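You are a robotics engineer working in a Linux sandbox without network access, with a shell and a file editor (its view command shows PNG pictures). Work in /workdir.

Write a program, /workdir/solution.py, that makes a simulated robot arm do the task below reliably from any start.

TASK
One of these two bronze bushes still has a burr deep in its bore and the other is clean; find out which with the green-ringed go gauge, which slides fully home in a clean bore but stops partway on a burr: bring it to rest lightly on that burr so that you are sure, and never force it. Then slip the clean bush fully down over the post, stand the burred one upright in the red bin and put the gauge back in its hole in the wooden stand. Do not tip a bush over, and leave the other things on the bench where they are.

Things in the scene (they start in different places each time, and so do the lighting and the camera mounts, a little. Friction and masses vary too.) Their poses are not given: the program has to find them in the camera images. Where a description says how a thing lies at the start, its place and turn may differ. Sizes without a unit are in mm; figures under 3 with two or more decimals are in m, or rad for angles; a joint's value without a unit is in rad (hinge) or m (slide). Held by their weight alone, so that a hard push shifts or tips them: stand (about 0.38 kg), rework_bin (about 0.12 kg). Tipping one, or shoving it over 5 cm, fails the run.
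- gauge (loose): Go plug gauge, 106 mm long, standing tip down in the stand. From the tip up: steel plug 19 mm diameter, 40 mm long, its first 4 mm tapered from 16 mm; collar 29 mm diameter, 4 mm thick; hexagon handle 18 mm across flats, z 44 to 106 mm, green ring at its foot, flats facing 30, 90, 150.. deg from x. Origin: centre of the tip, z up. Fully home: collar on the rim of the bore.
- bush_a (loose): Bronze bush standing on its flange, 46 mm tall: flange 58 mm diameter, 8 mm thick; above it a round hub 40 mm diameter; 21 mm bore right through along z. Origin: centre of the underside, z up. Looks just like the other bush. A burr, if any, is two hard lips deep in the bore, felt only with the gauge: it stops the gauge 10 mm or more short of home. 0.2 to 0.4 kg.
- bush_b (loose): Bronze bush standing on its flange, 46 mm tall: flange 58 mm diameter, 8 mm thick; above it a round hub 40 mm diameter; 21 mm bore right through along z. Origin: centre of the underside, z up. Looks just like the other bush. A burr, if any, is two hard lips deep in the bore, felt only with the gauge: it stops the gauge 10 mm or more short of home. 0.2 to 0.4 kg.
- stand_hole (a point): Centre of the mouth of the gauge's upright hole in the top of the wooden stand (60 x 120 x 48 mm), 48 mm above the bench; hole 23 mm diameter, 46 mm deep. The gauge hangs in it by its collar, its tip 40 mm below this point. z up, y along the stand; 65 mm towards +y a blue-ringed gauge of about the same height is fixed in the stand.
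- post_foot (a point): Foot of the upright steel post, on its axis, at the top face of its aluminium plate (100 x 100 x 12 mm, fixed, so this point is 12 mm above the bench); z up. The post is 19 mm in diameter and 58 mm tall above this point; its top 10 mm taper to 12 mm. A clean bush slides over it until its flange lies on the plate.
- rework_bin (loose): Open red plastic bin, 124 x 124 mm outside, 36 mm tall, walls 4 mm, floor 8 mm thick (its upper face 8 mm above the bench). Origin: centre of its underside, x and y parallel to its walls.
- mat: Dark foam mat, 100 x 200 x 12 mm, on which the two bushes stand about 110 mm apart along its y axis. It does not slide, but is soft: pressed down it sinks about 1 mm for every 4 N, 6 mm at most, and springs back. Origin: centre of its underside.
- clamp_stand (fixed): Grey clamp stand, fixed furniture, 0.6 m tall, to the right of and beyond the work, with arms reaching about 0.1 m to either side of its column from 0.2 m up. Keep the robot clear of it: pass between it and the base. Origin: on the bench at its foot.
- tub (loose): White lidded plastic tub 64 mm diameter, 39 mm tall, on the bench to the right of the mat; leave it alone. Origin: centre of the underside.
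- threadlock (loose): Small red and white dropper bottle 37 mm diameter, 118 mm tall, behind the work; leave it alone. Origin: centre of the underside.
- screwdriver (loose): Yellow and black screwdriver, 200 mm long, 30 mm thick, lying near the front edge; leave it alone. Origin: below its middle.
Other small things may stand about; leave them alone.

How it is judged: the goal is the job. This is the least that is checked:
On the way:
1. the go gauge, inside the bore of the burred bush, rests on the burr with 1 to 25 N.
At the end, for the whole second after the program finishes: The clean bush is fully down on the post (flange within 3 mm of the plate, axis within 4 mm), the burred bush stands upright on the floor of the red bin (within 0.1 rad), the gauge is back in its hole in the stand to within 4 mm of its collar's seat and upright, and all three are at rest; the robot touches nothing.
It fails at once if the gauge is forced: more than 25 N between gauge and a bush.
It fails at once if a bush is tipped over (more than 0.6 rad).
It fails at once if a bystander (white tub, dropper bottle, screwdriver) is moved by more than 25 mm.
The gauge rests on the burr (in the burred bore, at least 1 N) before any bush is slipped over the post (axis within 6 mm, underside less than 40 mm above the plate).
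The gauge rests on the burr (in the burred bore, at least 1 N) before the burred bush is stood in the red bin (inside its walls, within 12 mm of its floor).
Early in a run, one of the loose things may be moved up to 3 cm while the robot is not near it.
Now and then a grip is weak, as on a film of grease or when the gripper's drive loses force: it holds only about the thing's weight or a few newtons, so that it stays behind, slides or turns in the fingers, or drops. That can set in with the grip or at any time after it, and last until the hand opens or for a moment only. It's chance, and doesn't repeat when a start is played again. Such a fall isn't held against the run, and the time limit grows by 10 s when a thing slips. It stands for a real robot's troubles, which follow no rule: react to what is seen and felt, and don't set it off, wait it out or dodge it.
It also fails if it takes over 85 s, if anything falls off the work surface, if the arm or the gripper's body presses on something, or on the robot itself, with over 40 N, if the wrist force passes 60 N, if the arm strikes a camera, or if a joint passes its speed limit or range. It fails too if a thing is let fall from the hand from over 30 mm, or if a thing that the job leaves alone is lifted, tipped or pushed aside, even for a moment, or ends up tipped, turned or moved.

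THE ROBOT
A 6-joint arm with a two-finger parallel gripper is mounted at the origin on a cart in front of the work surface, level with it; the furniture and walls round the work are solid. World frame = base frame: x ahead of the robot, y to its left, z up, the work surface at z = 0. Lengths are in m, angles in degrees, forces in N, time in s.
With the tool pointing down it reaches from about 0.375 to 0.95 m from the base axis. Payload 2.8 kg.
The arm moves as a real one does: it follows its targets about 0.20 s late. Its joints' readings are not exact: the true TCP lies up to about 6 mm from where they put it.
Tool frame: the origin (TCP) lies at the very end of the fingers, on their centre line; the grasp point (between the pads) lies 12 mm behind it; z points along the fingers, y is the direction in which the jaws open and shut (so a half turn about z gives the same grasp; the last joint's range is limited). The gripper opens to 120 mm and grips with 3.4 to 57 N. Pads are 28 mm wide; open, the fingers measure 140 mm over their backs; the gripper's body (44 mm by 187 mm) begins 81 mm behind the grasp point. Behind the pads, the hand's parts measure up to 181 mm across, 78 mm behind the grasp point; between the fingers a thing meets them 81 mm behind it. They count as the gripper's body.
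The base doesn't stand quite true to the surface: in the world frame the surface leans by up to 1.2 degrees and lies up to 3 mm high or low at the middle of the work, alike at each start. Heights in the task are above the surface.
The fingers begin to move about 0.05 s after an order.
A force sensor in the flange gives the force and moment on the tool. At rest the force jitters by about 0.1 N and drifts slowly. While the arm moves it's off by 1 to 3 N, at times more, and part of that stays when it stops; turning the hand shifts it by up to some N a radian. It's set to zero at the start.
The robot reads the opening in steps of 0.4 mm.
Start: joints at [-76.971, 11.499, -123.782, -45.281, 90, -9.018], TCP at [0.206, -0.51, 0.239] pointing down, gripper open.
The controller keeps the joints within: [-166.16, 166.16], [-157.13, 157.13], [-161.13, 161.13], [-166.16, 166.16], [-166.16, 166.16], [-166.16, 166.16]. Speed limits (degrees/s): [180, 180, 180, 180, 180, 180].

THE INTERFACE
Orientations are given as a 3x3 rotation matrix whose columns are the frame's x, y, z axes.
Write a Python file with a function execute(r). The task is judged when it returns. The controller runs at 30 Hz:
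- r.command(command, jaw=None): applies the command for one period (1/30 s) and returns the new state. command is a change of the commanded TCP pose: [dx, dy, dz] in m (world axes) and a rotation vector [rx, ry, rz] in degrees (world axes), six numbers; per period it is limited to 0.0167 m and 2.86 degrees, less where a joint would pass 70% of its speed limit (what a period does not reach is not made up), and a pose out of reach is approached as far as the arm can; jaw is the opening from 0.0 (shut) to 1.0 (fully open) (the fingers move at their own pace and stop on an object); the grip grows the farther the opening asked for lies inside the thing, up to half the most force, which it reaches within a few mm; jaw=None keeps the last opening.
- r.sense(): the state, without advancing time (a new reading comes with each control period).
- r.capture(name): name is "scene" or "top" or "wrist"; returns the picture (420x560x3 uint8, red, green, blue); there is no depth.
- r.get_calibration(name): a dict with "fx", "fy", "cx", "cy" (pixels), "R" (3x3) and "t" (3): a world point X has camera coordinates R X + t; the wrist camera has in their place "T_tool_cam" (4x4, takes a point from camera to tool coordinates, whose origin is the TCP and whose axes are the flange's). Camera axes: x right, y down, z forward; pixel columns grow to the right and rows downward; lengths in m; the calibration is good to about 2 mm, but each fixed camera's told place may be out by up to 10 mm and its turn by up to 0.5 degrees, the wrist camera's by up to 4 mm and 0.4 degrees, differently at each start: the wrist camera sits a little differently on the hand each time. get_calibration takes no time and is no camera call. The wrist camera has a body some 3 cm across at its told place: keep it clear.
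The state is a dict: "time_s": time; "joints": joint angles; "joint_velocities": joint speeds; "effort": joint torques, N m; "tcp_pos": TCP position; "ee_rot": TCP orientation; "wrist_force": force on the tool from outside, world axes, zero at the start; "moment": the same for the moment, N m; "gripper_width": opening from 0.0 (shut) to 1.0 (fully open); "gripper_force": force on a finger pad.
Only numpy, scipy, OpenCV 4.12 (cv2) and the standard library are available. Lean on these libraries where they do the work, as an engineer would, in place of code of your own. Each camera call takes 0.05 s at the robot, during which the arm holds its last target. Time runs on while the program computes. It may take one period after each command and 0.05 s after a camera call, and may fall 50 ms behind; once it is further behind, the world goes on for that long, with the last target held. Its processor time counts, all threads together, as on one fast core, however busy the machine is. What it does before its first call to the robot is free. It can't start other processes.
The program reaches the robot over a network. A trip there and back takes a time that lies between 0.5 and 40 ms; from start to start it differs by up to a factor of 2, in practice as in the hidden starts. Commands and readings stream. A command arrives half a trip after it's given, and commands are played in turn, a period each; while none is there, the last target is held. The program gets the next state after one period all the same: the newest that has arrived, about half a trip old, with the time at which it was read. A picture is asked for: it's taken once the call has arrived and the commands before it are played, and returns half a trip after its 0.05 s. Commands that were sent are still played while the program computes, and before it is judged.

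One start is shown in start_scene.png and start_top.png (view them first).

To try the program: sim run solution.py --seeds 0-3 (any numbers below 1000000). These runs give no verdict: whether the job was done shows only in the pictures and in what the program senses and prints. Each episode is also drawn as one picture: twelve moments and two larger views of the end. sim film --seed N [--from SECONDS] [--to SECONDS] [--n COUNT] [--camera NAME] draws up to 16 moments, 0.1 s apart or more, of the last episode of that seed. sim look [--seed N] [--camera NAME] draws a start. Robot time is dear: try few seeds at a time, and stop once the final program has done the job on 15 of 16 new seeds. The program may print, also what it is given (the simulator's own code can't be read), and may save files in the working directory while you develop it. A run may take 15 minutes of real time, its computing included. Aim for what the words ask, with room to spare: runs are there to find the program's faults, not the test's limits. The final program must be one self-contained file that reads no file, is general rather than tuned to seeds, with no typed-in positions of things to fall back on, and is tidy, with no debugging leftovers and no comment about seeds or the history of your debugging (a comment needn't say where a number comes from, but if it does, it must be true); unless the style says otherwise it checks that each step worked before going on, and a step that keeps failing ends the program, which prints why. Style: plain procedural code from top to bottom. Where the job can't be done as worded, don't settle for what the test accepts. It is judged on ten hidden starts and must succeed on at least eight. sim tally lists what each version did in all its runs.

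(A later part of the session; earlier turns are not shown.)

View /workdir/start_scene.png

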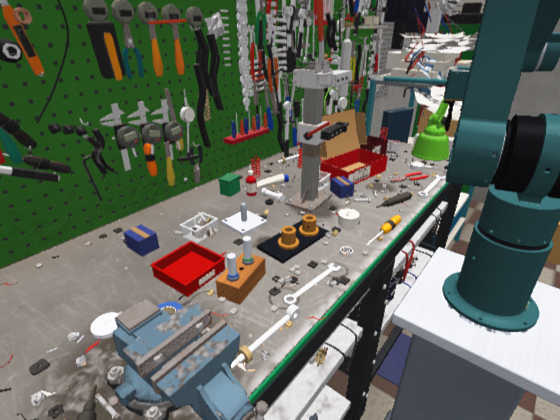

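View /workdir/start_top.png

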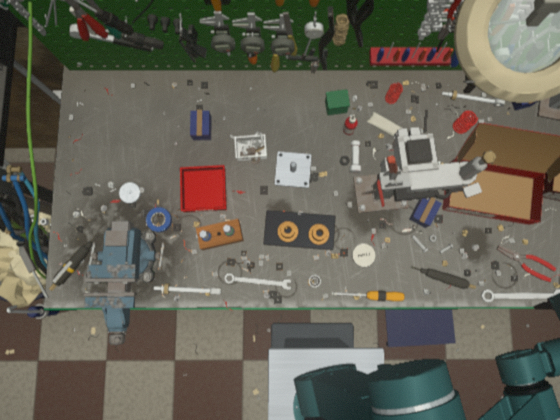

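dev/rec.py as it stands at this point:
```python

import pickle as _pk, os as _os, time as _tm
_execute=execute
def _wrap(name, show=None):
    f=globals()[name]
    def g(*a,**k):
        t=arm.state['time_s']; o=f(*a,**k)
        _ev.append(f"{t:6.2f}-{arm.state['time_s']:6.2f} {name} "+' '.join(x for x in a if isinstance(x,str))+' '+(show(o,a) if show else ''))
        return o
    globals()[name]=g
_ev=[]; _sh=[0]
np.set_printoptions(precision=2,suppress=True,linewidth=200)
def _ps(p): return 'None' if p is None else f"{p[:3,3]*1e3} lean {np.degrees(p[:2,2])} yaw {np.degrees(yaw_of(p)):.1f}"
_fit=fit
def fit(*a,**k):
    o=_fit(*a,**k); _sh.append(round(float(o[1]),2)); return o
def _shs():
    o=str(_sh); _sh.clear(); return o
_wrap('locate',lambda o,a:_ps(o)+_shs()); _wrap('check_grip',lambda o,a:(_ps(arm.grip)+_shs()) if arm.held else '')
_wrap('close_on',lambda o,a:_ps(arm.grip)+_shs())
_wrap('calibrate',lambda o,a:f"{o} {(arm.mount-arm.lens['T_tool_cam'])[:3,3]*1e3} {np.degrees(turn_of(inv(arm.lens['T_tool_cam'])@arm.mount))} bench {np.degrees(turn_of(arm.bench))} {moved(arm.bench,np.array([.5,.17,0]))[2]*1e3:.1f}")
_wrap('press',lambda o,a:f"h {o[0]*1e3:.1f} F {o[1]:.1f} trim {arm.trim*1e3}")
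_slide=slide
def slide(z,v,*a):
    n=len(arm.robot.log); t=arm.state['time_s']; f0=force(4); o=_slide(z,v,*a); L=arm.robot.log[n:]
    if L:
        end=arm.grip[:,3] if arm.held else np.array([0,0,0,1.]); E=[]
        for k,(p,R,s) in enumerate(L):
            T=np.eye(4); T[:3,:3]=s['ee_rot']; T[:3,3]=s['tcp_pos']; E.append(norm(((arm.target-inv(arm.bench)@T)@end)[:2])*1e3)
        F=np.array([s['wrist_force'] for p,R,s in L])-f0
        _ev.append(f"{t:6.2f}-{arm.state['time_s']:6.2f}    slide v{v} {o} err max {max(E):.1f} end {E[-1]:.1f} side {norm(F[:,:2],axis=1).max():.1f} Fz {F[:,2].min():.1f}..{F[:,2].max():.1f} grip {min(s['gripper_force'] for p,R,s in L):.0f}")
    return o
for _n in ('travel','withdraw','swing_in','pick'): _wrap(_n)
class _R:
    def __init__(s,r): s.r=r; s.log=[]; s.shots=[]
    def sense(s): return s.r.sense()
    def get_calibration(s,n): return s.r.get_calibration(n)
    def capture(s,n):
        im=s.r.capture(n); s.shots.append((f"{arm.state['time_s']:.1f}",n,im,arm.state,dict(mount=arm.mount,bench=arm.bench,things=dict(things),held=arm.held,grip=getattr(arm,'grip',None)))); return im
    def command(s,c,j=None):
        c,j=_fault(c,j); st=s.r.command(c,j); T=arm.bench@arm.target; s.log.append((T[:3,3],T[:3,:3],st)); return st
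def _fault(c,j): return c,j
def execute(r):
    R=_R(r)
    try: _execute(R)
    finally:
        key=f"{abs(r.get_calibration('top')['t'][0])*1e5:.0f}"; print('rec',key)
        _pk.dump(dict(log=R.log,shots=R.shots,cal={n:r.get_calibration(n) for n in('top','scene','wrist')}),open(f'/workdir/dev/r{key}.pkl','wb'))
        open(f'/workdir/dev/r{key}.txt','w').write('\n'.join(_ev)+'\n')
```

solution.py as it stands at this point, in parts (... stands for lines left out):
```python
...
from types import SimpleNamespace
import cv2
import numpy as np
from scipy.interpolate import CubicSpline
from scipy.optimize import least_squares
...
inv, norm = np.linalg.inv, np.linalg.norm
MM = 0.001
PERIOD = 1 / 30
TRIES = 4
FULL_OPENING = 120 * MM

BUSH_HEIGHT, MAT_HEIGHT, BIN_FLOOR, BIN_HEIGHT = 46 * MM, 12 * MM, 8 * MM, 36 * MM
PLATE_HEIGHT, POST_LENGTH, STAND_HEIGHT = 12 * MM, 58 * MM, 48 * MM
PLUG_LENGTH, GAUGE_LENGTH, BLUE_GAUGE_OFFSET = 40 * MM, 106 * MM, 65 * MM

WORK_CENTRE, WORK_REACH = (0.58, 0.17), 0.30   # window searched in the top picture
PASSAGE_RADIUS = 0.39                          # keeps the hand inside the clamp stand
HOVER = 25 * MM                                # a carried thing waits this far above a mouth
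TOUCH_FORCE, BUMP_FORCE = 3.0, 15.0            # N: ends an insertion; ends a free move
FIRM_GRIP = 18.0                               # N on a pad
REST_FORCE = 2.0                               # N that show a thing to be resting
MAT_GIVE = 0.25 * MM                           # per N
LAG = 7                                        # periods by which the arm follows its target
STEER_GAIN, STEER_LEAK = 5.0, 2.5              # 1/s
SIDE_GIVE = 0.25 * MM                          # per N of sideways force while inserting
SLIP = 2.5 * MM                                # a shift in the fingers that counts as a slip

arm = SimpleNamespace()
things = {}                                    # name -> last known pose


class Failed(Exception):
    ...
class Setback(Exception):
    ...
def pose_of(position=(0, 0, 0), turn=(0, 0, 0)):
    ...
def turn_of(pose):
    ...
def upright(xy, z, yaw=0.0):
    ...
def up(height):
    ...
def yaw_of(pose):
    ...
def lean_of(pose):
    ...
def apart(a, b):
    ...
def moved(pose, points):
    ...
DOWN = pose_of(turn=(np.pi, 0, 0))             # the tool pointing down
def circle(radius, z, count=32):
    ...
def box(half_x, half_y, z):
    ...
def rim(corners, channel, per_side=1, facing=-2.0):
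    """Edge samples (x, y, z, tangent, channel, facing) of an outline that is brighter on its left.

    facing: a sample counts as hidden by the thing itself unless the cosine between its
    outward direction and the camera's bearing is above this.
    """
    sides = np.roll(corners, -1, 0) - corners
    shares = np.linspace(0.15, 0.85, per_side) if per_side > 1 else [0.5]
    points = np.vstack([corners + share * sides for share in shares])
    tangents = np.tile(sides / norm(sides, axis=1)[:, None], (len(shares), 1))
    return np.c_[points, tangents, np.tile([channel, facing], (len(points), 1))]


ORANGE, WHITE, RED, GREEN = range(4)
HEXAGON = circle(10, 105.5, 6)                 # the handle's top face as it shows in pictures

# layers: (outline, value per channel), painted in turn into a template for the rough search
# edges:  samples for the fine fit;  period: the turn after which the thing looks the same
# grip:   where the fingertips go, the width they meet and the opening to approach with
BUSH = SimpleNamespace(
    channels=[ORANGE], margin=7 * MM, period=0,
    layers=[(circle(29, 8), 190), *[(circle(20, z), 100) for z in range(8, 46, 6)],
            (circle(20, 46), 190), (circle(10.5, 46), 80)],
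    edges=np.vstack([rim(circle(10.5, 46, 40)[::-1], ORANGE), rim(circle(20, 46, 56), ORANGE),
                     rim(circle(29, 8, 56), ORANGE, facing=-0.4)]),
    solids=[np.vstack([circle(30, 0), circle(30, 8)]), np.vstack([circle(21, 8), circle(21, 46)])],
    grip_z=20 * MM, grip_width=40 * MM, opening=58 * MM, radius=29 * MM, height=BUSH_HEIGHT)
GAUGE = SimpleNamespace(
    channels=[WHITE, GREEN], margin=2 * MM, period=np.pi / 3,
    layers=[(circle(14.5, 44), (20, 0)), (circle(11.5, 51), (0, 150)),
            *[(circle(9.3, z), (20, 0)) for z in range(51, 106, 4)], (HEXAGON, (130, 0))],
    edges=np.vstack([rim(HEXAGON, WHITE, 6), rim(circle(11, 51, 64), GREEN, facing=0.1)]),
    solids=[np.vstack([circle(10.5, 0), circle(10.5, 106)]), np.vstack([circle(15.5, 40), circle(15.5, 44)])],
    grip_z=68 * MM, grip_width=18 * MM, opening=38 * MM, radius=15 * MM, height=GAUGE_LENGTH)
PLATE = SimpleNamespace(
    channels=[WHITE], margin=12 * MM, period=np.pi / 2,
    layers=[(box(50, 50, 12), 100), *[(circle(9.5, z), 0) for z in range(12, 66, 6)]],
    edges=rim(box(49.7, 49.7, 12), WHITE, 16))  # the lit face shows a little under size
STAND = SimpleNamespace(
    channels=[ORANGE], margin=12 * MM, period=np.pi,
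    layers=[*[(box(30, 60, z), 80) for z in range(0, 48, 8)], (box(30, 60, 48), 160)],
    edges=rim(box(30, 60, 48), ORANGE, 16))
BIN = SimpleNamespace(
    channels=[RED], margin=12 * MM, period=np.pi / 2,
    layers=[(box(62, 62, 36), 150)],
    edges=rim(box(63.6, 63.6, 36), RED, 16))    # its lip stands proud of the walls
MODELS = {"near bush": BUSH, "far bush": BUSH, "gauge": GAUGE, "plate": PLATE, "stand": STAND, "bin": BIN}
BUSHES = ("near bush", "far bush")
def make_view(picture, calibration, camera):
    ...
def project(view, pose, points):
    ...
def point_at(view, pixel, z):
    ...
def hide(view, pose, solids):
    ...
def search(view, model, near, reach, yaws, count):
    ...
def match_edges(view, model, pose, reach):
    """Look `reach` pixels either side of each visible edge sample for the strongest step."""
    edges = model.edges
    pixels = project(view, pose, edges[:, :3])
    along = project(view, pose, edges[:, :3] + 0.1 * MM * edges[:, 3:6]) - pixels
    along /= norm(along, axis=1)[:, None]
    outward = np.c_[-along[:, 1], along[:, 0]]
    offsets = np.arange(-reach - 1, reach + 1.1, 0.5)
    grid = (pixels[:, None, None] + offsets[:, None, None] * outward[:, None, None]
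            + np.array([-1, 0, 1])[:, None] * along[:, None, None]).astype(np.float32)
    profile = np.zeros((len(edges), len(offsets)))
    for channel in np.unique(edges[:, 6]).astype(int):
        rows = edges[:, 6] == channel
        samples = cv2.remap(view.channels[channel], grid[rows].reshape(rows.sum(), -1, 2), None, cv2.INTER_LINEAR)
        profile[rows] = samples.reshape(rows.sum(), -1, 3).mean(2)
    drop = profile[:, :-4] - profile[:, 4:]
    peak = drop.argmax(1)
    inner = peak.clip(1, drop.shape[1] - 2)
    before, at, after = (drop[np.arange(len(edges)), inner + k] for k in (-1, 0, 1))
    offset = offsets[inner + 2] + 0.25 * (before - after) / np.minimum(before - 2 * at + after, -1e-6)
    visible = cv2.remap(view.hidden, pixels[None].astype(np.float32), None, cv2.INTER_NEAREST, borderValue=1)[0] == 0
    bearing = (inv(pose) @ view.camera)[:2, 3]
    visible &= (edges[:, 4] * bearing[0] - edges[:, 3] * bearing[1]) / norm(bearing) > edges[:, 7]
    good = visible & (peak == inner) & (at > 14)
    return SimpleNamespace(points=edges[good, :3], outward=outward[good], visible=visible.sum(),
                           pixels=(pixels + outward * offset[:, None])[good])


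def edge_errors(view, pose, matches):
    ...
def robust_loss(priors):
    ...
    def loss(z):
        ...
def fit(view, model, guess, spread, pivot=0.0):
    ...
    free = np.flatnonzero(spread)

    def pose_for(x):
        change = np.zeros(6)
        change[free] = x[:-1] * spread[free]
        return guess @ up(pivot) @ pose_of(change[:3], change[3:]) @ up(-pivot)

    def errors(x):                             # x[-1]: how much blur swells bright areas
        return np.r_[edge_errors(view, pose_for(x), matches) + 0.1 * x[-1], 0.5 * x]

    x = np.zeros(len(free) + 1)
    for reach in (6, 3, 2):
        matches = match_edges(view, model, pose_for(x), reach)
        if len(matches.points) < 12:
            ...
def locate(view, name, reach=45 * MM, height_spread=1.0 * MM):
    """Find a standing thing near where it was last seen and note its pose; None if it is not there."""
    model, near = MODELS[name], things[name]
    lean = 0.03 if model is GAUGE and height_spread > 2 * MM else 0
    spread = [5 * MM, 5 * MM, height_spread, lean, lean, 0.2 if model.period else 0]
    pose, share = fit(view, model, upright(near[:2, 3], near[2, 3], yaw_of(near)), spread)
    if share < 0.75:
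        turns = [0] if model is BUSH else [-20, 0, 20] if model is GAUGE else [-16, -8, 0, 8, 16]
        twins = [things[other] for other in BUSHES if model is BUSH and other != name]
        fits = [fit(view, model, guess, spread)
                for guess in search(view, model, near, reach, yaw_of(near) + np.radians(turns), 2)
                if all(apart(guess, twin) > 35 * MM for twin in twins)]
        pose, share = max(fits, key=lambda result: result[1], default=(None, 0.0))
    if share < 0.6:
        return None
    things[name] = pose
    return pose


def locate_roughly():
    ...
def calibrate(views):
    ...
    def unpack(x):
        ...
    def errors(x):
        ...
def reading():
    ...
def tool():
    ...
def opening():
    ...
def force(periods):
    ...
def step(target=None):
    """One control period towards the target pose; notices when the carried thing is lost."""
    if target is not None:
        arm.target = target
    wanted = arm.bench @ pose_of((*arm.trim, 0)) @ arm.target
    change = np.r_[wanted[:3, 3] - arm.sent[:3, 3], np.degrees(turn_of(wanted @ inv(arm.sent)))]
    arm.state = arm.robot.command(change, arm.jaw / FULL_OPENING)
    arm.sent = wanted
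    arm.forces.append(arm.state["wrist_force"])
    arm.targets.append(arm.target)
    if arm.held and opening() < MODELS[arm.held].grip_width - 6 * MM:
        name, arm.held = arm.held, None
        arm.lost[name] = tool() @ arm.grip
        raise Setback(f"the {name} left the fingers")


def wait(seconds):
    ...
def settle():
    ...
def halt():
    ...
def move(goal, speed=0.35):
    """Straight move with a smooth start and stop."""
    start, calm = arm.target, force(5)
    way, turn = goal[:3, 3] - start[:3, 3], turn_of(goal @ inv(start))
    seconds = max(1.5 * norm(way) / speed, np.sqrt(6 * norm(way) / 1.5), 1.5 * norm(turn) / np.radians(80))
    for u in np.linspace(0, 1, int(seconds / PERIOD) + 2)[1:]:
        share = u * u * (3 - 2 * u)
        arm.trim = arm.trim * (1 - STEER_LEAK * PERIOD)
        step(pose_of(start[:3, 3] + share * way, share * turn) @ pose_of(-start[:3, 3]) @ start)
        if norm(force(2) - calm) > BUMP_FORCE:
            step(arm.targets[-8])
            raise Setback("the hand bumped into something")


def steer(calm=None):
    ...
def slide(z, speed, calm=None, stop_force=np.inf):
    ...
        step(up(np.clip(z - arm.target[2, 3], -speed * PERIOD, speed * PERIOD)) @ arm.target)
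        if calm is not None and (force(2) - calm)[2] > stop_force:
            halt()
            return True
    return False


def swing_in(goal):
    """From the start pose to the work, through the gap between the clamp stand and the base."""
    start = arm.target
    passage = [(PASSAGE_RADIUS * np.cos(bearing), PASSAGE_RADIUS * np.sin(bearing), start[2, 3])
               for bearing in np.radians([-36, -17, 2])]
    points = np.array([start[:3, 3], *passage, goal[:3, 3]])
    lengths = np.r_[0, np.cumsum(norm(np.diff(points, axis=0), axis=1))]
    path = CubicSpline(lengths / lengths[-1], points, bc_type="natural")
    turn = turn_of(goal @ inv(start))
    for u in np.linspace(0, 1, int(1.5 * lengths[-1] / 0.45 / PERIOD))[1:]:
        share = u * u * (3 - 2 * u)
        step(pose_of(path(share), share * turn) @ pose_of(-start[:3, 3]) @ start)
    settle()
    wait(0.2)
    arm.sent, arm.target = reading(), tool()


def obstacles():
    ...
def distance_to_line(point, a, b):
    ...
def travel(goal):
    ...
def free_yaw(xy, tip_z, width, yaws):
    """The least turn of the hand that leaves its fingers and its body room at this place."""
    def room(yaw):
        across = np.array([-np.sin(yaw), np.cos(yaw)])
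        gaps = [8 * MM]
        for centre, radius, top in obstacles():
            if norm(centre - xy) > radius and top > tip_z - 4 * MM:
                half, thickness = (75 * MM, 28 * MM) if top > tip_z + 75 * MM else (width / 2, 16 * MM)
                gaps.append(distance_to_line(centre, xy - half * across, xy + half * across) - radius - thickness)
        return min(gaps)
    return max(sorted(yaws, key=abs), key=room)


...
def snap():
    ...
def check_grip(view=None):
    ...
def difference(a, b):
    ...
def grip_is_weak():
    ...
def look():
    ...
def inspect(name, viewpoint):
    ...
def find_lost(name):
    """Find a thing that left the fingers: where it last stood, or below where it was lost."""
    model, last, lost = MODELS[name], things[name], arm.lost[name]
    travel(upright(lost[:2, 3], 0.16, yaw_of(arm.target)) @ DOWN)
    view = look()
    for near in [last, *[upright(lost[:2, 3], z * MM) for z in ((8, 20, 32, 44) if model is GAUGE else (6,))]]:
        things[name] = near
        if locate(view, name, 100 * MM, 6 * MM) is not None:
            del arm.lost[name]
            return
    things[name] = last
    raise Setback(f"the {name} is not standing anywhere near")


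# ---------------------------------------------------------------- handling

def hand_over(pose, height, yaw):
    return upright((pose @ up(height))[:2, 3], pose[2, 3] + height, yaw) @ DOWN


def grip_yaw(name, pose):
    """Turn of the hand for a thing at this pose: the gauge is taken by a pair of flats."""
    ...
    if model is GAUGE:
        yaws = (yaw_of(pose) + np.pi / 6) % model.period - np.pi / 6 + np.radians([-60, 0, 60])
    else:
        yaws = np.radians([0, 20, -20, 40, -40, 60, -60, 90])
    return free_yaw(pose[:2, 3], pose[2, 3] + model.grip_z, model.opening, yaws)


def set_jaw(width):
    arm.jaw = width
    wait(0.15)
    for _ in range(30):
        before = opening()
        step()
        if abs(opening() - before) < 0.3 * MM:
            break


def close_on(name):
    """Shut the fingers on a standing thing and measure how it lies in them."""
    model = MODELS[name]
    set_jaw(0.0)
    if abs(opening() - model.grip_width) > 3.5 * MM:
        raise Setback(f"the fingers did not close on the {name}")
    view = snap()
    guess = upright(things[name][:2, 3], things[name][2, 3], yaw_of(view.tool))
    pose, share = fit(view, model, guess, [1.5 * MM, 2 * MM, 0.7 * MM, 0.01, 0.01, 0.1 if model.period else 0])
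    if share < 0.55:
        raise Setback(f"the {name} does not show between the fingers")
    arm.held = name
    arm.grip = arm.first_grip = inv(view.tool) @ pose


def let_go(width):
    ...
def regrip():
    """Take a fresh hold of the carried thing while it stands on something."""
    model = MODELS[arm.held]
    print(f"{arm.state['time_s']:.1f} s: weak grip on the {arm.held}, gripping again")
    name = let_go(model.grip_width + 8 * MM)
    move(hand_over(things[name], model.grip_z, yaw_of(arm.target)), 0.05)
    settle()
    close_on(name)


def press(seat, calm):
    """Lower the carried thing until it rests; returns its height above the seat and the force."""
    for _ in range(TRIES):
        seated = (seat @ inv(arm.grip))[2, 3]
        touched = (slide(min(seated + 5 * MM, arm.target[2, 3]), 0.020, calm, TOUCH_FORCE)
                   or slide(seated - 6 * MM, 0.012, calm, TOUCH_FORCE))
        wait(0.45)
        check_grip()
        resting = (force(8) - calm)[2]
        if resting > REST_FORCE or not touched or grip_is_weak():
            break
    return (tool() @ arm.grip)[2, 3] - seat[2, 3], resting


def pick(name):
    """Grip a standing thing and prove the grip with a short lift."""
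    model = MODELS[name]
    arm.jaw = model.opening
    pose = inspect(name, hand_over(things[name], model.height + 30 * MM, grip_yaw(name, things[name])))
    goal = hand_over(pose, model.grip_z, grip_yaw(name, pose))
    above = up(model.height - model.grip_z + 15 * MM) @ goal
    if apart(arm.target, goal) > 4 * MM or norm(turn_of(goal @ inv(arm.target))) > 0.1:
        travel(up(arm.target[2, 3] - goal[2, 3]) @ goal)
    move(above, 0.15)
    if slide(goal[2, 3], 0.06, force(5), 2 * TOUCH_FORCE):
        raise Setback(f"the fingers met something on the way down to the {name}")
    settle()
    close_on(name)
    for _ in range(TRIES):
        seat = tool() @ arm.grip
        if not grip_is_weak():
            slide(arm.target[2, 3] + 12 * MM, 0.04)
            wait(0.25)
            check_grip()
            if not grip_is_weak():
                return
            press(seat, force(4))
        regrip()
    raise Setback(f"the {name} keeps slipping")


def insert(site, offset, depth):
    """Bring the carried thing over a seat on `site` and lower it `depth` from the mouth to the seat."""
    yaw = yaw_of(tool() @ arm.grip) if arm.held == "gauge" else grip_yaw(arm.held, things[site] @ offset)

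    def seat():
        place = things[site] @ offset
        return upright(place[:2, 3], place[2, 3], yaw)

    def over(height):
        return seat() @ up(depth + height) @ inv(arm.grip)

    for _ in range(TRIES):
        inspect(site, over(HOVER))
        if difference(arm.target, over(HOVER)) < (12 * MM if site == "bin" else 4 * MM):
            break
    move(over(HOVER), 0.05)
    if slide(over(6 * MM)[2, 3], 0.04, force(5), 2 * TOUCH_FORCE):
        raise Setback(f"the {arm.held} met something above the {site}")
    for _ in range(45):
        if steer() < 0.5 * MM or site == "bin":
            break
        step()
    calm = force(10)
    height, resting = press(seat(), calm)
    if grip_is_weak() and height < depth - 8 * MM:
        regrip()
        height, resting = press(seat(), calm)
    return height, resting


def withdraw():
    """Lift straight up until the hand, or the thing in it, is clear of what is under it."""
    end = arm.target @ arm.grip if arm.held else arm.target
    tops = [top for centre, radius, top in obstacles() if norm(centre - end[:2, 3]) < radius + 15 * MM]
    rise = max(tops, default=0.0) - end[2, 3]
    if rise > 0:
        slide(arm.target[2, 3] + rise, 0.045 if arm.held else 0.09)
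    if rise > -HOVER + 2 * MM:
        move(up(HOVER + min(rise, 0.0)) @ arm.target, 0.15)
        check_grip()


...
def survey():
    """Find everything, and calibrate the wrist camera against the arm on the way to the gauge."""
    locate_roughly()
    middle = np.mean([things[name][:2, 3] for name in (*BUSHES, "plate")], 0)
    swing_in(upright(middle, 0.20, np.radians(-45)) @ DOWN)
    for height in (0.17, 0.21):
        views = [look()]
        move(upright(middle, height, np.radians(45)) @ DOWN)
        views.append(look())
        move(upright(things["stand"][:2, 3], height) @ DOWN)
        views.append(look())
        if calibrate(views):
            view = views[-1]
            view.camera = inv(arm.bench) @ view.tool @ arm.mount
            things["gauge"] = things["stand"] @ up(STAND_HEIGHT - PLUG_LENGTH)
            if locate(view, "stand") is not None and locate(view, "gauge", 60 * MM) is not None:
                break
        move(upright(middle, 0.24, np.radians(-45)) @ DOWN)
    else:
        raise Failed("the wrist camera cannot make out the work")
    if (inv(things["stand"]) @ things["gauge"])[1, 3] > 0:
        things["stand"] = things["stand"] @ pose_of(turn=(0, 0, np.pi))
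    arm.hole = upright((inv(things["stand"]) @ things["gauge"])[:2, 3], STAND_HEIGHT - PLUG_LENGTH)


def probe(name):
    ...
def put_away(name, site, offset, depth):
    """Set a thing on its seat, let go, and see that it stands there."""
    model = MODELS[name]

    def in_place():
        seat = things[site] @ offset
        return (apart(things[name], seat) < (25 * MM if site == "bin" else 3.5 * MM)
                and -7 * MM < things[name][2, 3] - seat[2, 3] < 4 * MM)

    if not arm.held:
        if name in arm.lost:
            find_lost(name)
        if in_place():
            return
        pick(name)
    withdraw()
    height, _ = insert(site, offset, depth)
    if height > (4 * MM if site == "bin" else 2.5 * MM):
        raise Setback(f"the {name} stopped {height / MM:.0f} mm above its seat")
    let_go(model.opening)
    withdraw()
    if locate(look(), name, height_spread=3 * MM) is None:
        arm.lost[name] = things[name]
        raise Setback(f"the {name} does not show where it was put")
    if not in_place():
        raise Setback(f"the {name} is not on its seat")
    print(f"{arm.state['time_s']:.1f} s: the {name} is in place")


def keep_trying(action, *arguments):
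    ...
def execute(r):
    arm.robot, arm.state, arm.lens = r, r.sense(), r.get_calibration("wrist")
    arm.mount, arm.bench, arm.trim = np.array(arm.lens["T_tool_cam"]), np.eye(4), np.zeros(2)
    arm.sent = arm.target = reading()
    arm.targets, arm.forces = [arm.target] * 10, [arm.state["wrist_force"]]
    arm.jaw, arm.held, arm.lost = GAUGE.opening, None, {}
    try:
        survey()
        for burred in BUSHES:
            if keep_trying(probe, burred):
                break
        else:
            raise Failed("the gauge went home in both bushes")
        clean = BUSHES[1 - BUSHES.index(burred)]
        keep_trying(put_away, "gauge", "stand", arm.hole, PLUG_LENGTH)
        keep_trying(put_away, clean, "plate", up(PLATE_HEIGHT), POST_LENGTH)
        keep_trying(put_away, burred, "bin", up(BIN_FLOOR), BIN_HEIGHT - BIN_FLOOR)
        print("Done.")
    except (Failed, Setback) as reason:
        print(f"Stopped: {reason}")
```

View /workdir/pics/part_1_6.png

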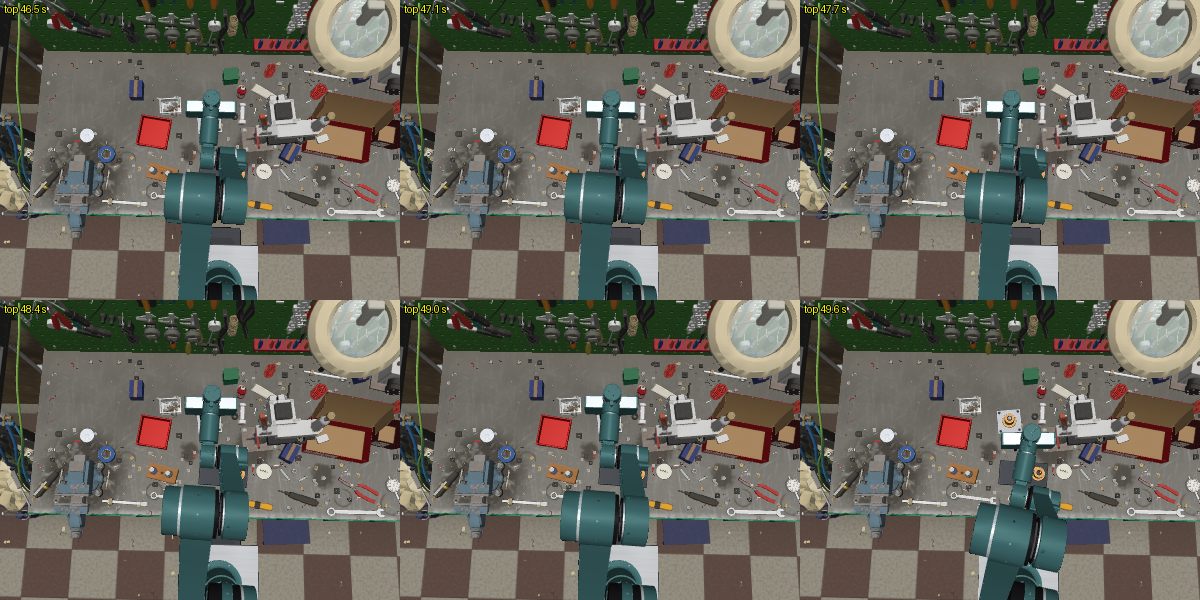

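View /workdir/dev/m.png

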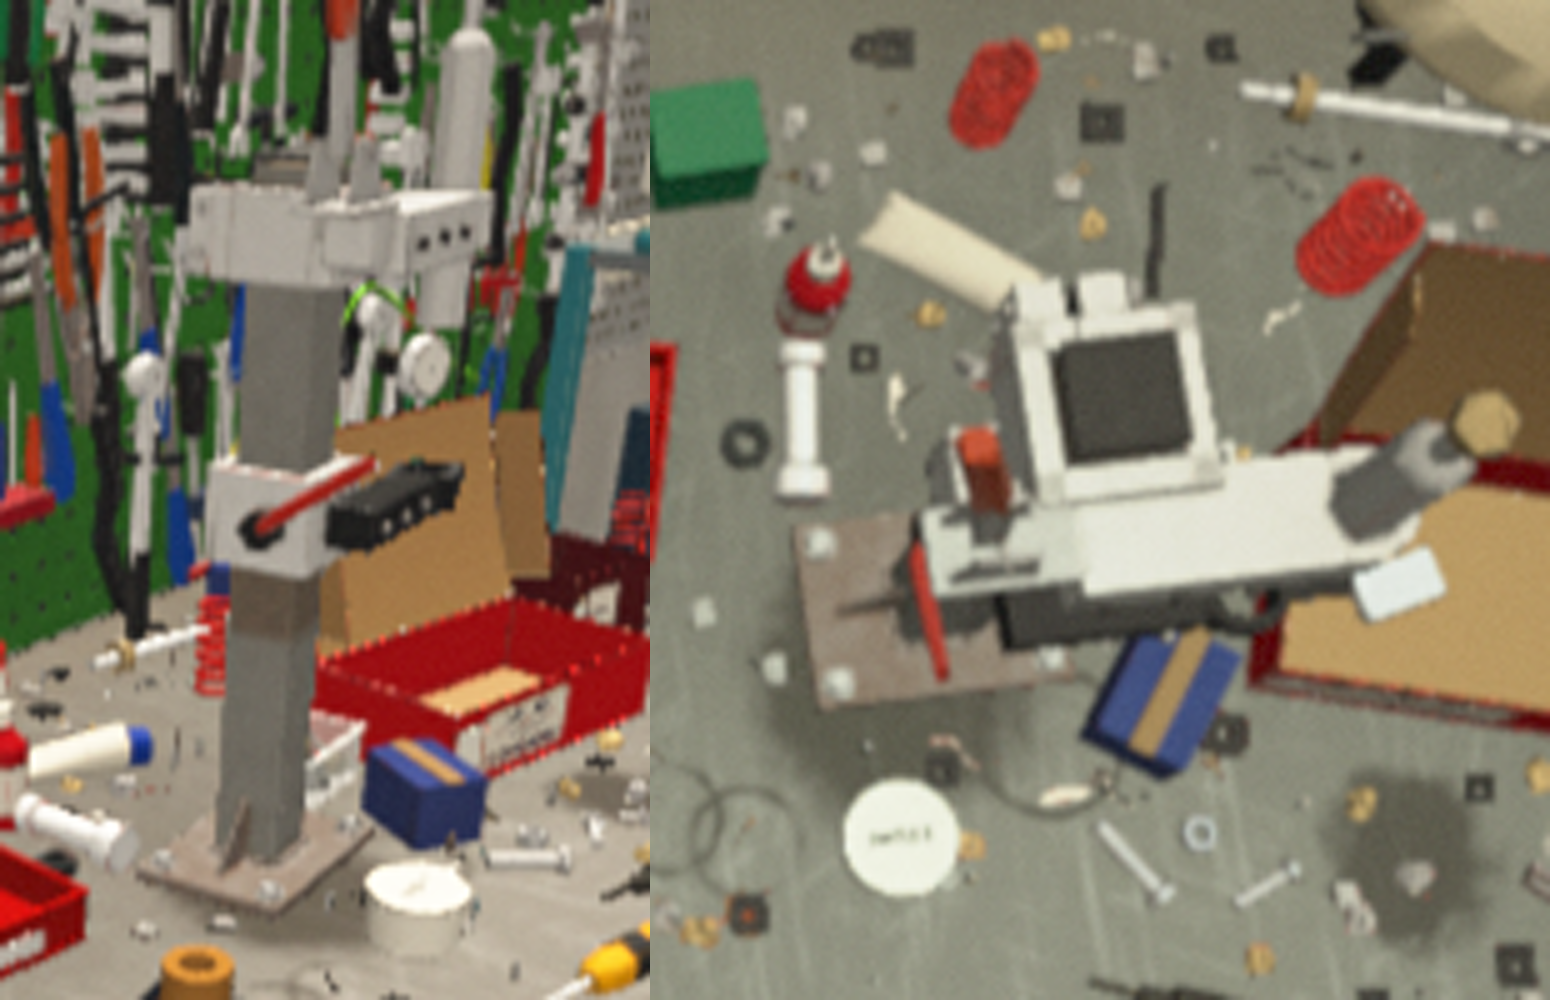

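```bash
cd /workdir; python3 - <<'E'
import pickle,cv2,numpy as np
d=pickle.load(open('dev/p0.pkl','rb'))
def ray(n,u):
    c=d[n][1]; return -c['R'].T@c['t'], c['R'].T@np.array([(u[0]-c['cx'])/c['fx'],(u[1]-c['cy'])/c['fy'],1])
for nm,s,t in (('lever tip',(372,462),(942,678)),('head left front top',(388,200),(935,597)),('head left back top',(325,205),(922,512)),('orange top',(340,0),(978,440)),('base corner',(272,908),(820,708)),('head right',(490,195),(1400,570)),('black right',(460,465),(1270,630))):
    (a,da),(b,db)=ray('scene',(270+s[0]/5,20+s[1]/5)),ray('top',(320+(t[0]-650)/5,60+t[1]/5))
    k=np.linalg.lstsq(np.c_[da,-db],b-a,rcond=None)[0]; print(nm,(a+k[0]*da).round(3),(b+k[1]*db).round(3))
E
```

```text
lever tip [ 0.493 -0.099  0.293] [ 0.487 -0.102  0.293]
head left front top [ 0.485 -0.081  0.426] [ 0.497 -0.075  0.427]
head left back top [ 0.52  -0.079  0.422] [ 0.532 -0.072  0.424]
orange top [ 0.523 -0.084  0.514] [ 0.536 -0.076  0.515]
base corner [ 0.528 -0.082  0.013] [ 0.521 -0.086  0.012]
head right [ 0.52  -0.26   0.412] [ 0.508 -0.266  0.412]
black right [ 0.52  -0.26   0.257] [ 0.514 -0.263  0.257]
```

```bash
cd /workdir; python3 - <<'E'
exec(open('/workdir/dev/ed.py').read())
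cut("LAG = 7","SLIP = 2.5","")
rep("HOVER = 25 * MM ","HAND_YAW = np.radians(115)                     # turns the hand's flat back to the clamp stand\nRUN_IN = 6 * MM                                # sideways part of the slanted approach to a mouth\nHOVER = 25 * MM ")
rep("PASSAGE_RADIUS = 0.39 ","PASSAGE_RADIUS = 0.385")
rep("radius=29 * MM, height=BUSH_HEIGHT)","radius=29 * MM, height=BUSH_HEIGHT,\n    hand_lean=np.radians(8))                   # holds the forearm away from the clamp stand")
rep("radius=15 * MM, height=GAUGE_LENGTH)","radius=15 * MM, height=GAUGE_LENGTH,\n    hand_lean=0.0)")
rep("arm.bench @ pose_of((*arm.trim, 0)) @ arm.target","arm.bench @ arm.target")
rep("        arm.trim = arm.trim * (1 - STEER_LEAK * PERIOD)\n","")
rep("arm.mount, arm.bench, arm.trim = np.array(arm.lens[\"T_tool_cam\"]), np.eye(4), np.zeros(2)","arm.mount, arm.bench = np.array(arm.lens[\"T_tool_cam\"]), np.eye(4)")
cut("def steer","def swing_in",'''def slide(goal, speed, calm=None, stop_force=np.inf):
    """Steady move to the goal's position; True if an upward force over `calm` ended it early."""
    while True:
        way = goal[:3, 3] - arm.target[:3, 3]
        if norm(way) < 1e-6:
            return False
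        step(pose_of(way * min(1.0, speed * PERIOD / norm(way))) @ arm.target)
        if calm is not None and (force(2) - calm)[2] > stop_force:
            halt()
            return True


def catch_up():
    """Wait until the working end is over its target: a joint that has reversed sticks for a while."""
    end = arm.grip[:, 3] if arm.held else np.array([0, 0, 0, 1.0])
    wait(0.3)
    for _ in range(36):
        error = (arm.target - tool()) @ end
        if norm(error[:2]) < 0.45 * MM and abs(error[2]) < 1 * MM:
            break
        step()


''')
rep("    settle()\n    wait(0.2)\n    arm.sent,","    wait(1.3)\n    arm.sent,")
cut("def hand_over","def set_jaw",'''def hand_over(model, pose, height, yaw):
    """Tool pose with the fingertips on a thing's axis, `height` above its origin."""
    grasp_point = upright((pose @ up(height))[:2, 3], pose[2, 3] + height + 12 * MM, yaw)
    return grasp_point @ DOWN @ pose_of(turn=(0, -model.hand_lean, 0)) @ up(12 * MM)


def grip_yaw(model, pose, by_flats=False):
    """Turn of the hand for a thing at this pose, square to a pair of its flats if asked."""
    if by_flats:
        yaws = [HAND_YAW - (HAND_YAW - yaw_of(pose) + np.pi / 12) % model.period + np.pi / 12]
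    else:
        yaws = HAND_YAW + np.radians([0, -15, 15, -30, -45])
    return free_yaw(pose[:2, 3], pose[2, 3] + model.grip_z, model.opening, yaws)


''')
rep("max(sorted(yaws, key=abs), key=room)","max(yaws, key=room)")
rep('"""The least turn of the hand that leaves','"""The first of these turns of the hand that leaves')
rep("hand_over(things[name], model.grip_z, yaw_of(arm.target)), 0.05)\n    settle()","hand_over(model, things[name], model.grip_z, yaw_of(arm.target)), 0.05)\n    catch_up()")
rep('''        seated = (seat @ inv(arm.grip))[2, 3]
        touched = (slide(min(seated + 5 * MM, arm.target[2, 3]), 0.020, calm, TOUCH_FORCE)
                   or slide(seated - 6 * MM, 0.012, calm, TOUCH_FORCE))''','''        seated = up((seat @ inv(arm.grip) - arm.target)[2, 3]) @ arm.target
        touched = (arm.target[2, 3] > seated[2, 3] + 4 * MM and slide(up(4 * MM) @ seated, 0.020, calm, TOUCH_FORCE)
                   or slide(up(-6 * MM) @ seated, 0.012, calm, TOUCH_FORCE))''')
rep('''    pose = inspect(name, hand_over(things[name], model.height + 30 * MM, grip_yaw(name, things[name])))
    goal = hand_over(pose, model.grip_z, grip_yaw(name, pose))''','''    pose = things[name]
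    pose = inspect(name, hand_over(model, pose, model.height + 30 * MM, grip_yaw(model, pose, model is GAUGE)))
    goal = hand_over(model, pose, model.grip_z, grip_yaw(model, pose, model is GAUGE))''')
rep("slide(goal[2, 3], 0.06,","slide(goal, 0.06,")
rep("    settle()\n    close_on(name)\n    for","    catch_up()\n    close_on(name)\n    for")
rep("slide(arm.target[2, 3] + 12 * MM, 0.04)","slide(up(12 * MM) @ arm.target, 0.04)")
rep("slide(arm.target[2, 3] + rise,","slide(up(rise) @ arm.target,")
cut('''    yaw = yaw_of(tool() @ arm.grip) if''','''    calm = force(10)''','''    model = MODELS[arm.held]
    yaw = grip_yaw(model, things[site] @ offset)
    # The elbow goes on bending as the gauge descends and straightening as a bush does, so come
    # in from the side that starts it that way: it then has no reason to stick at the mouth.
    outward = things[site][:3, 3] * (1, 1, 0) / norm(things[site][:2, 3])
    aside = pose_of(outward * (RUN_IN if model is GAUGE else -RUN_IN))

    def seat():
        place = things[site] @ offset
        return upright(place[:2, 3], place[2, 3], yaw)

    def over(height):
        return seat() @ up(depth + height) @ inv(arm.grip)

    for _ in range(TRIES):
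        inspect(site, aside @ over(HOVER))
        if difference(arm.target, aside @ over(HOVER)) < (12 * MM if site == "bin" else 4 * MM):
            break
    move(pose_of(arm.target[:3, 3] - over(HOVER)[:3, 3]) @ over(HOVER))
    if slide(over(5 * MM), 0.045, force(5), 2 * TOUCH_FORCE):
        raise Setback(f"the {arm.held} met something above the {site}")
    catch_up()
''')
rep("calm = force(10)","calm = force(8)")
rep('''for name in (*BUSHES, "plate")], 0)
    swing''','''for name in (*BUSHES, "plate", "stand", "bin")], 0)
    swing''')
rep('''move(upright(things["stand"][:2, 3], height) @ DOWN)''','''move(upright(things["stand"][:2, 3] - (0, 0.02), height, HAND_YAW) @ DOWN)''')
rep("upright(lost[:2, 3], 0.16, yaw_of(arm.target)) @ DOWN","hand_over(BUSH, upright(lost[:2, 3], 0), 0.15, HAND_YAW)")
# size of white faces depends on the light
rep('''    def errors(x):                             # x[-1]: how much blur swells bright areas
        return np.r_[edge_errors(view, pose_for(x), matches) + 0.1 * x[-1], 0.5 * x]''','''    def errors(x):                             # x[-1]: how much blur and glare swell bright areas
        return np.r_[edge_errors(view, pose_for(x), matches) + matches.swell * x[-1], 0.5 * x]''')
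rep("visible=visible.sum(),\n","visible=visible.sum(),\n                           swell=np.where(edges[good, 6] == WHITE, 0.5, 0.1),\n")
rep('''    if locate(look(), name, height_spread=3 * MM) is None:''','''    things[name] = up((things[site] @ offset - things[name])[2, 3]) @ things[name]
    if locate(look(), name) is None:''')
rep('''    spread = [5 * MM, 5 * MM, height_spread, lean''','''    if name in ("gauge", "stand") and height_spread < 2 * MM:
        height_spread = 0.0
    spread = [5 * MM, 5 * MM, height_spread, lean''')
rep('''    arm.hole = upright(''','''    things["stand"][2, 3] = 0.0
    arm.hole = upright(''')
rep('''            things["gauge"] = things["stand"] @ up''','''            things["stand"][2, 3] = 0.0
            things["gauge"] = things["stand"] @ up''')
rep('''    things["stand"][2, 3] = 0.0
    arm.hole''','''    arm.hole''')
save()
r=open('/workdir/dev/rec.py').read()
r=r.replace(" trim {arm.trim*1e3}","").replace("'swing_in','pick'): _wrap(_n)","'swing_in','pick'): _wrap(_n)\n_wrap('catch_up',lambda o,a:f\"{((arm.target-tool())@(arm.grip[:,3] if arm.held else np.array([0,0,0,1.])))[:3]*1e3}\")")
r=r.replace("norm(((arm.target-inv(arm.bench)@T)@end)[:2])","norm(((arm.target-inv(arm.bench)@T)@end)[:2])")
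r=r.replace("_ev=[];","""class _E(list):
    def append(s,x): s.f.write(x+'\\n'); s.f.flush()
_ev=_E();""").replace("    R=_R(r)\n","""    R=_R(r); key=f"{abs(r.get_calibration('top')['t'][0])*1e5:.0f}"; print('rec',key); _ev.f=open(f'/workdir/dev/r{key}.txt','w')\n""")
r=r.replace("""        key=f"{abs(r.get_calibration('top')['t'][0])*1e5:.0f}"; print('rec',key)\n""","").replace("""        open(f'/workdir/dev/r{key}.txt','w').write('\\n'.join(_ev)+'\\n')\n""","")
open('/workdir/dev/rec.py','w').write(r)
E
cat solution.py dev/rec.py > dev/run.py; sim run dev/run.py --seeds 4; sim run dev/run.py --seeds 23;  grep -v "check_grip  $" dev/r10530.txt | cut -c1-150
```

```text
seed 4: ran (30.92 s, 0.38 s of it while the program computed)
  peaks (forces smoothed over 0.04 s; joint_speed as a share of its limit): {'wrist_N': 7.37, 'joint_speed': 0.46}
  printed:
    rec 10530
    20.3 s: weak grip on the gauge, gripping again
    22.1 s: the gauge does not show between the fingers
    24.6 s: the gauge is not where it was
    27.1 s: the gauge is not where it was
    29.6 s: the gauge is not where it was
    Stopped: 4 tries came to nothing, the last because the gauge is not where it was
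seed 4 drawn, picture: /workdir/pics/film_9_4.png
1 run
seed 23: ran (54.96 s, 1.16 s of it while the program computed)
  peaks (forces smoothed over 0.04 s; joint_speed as a share of its limit): {'wrist_N': 9.12, 'joint_speed': 0.43}
  printed:
    rec 5450
    19.5 s: in the near bush the gauge stops 17.4 mm short of home with 7.1 N
    28.5 s: the gauge is in place
    41.6 s: the far bush is in place
    53.6 s: the near bush is in place
    Done.
seed 23 drawn, picture: /workdir/pics/film_10_23.png
1 run
  0.00-  3.84 swing_in  
  8.34-  8.34 locate near bush [455.21  97.89   5.37] lean [0. 0.] yaw 0.0[0, 0.82]
  8.34-  8.34 locate far bush [436.06  11.51   6.59] lean [0. 0.] yaw 0.0[0.04, 0.92]
  8.34-  8.34 locate plate None[0.0]
  8.34-  8.34 locate stand None[0.0]
  8.34-  8.34 locate near bush [455.04  98.33   7.34] lean [0. 0.] yaw 0.0[0.96]
  8.34-  8.34 locate far bush [435.5   11.88   7.65] lean [0. 0.] yaw 0.0[0.77]
  8.34-  8.34 locate plate [698.8   33.48  -2.67] lean [0. 0.] yaw 0.2[0.0, 1.0, 0.0]
  8.34-  8.34 locate stand [416.05 298.79 -11.02] lean [0. 0.] yaw 13.4[0.41, 0.81, 0.44]
  8.34-  8.34 locate near bush None[0.0]
  8.34-  8.34 locate far bush None[0.0]
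  8.34-  8.34 locate plate None[0.0]
  8.34-  8.34 locate stand [418.33 297.36  -9.4 ] lean [0. 0.] yaw 13.6[0.86]
  8.34-  8.34 calibrate  True [ 0.57  0.6  -0.06] [-0.05  0.03  0.27] bench [-0.66 -0.73 -0.  ] -6.7
  8.34-  8.34 locate stand [419.5  297.53   0.  ] lean [0. 0.] yaw 13.3[0.88]
  8.34-  8.34 locate gauge [426.33 268.78   8.  ] lean [0. 0.] yaw 25.3[0.0, 0.55, 1.0]
  8.34-  9.16 travel  
  9.93-  9.93 locate gauge [426.21 268.65   8.  ] lean [0. 0.] yaw 25.0[1.0]
 10.19- 11.09    slide v0.06 False err max 0.6 end 0.2 side 1.1 Fz -1.8..0.0 grip 0
 11.09- 12.12 catch_up  [0.28 0.12 0.1 ]
 12.12- 12.46 close_on gauge [-0.81  0.23 68.05] lean [ 0.55 -0.06] yaw 0.1[0.92]
 12.46- 12.76    slide v0.04 False err max 0.7 end 0.5 side 0.5 Fz -2.5..0.4 grip 28
 13.03- 13.12 check_grip  [-0.81  0.23 68.05] lean [ 0.55 -0.06] yaw 0.1[0.94]
  8.34- 13.12 pick gauge 
 13.12- 13.75    slide v0.045 False err max 1.8 end 1.4 side 1.1 Fz -0.7..0.2 grip 28
 14.08- 14.18 check_grip  [-0.81  0.23 68.05] lean [ 0.55 -0.06] yaw 0.1[0.91]
 13.12- 14.18 withdraw  
 14.31- 14.40 check_grip  [-0.81  0.23 68.05] lean [ 0.55 -0.06] yaw 0.1[0.92]
 14.18- 15.27 travel  
 15.96- 15.96 check_grip  [ 1.28  0.2  73.1 ] lean [-0.43 -0.05] yaw 0.0[1.0]
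 15.96- 15.96 locate near bush [454.92  97.64  12.58] lean [0. 0.] yaw 0.0[0.81]
 15.96- 16.12 travel  
 16.58- 16.58 check_grip  [ 1.28  0.2  73.1 ] lean [-0.43 -0.05] yaw 0.0[1.0]
 16.58- 16.58 locate near bush [454.81  97.86  12.81] lean [0. 0.] yaw 0.0[0.83]
 16.62- 17.08    slide v0.045 False err max 6.6 end 2.4 side 0.9 Fz -0.2..1.3 grip 28
 17.08- 18.08 catch_up  [ 0.08 -0.43 -0.03]
 18.08- 19.75    slide v0.02 True err max 1.0 end 1.0 side 2.8 Fz -0.8..5.8 grip 28
 20.22- 20.31 check_grip  [ 1.28  0.2  73.1 ] lean [-0.43 -0.05] yaw 0.0[0.97]
 18.08- 20.31 press  h 15.4 F 7.6
 20.77- 21.81 catch_up  [ 0.41 -0.02  0.18]
 22.41- 22.84    slide v0.09 False err max 0.7 end 0.7 side 1.8 Fz -1.9..0.3 grip 0
 22.41- 23.18 withdraw  
 23.18- 23.34 travel  
 23.74- 23.74 locate gauge None[0.0, 0.44, 0.48, 0.18]
 23.74- 24.18 travel  
 24.61- 24.61 locate gauge None[0.44, 0.56]
 24.88- 24.88 withdraw  
 24.88- 25.31 travel  
 25.98- 25.98 locate gauge None[0.45, 0.45, 0.18]
 25.98- 26.41 travel  
 27.11- 27.11 locate gauge None[0.42, 0.55]
 27.38- 27.38 withdraw  
 27.38- 27.81 travel  
 28.48- 28.48 locate gauge None[0.47, 0.45, 0.17]
 28.48- 28.91 travel  
 29.57- 29.57 locate gauge None[0.42, 0.48]
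```

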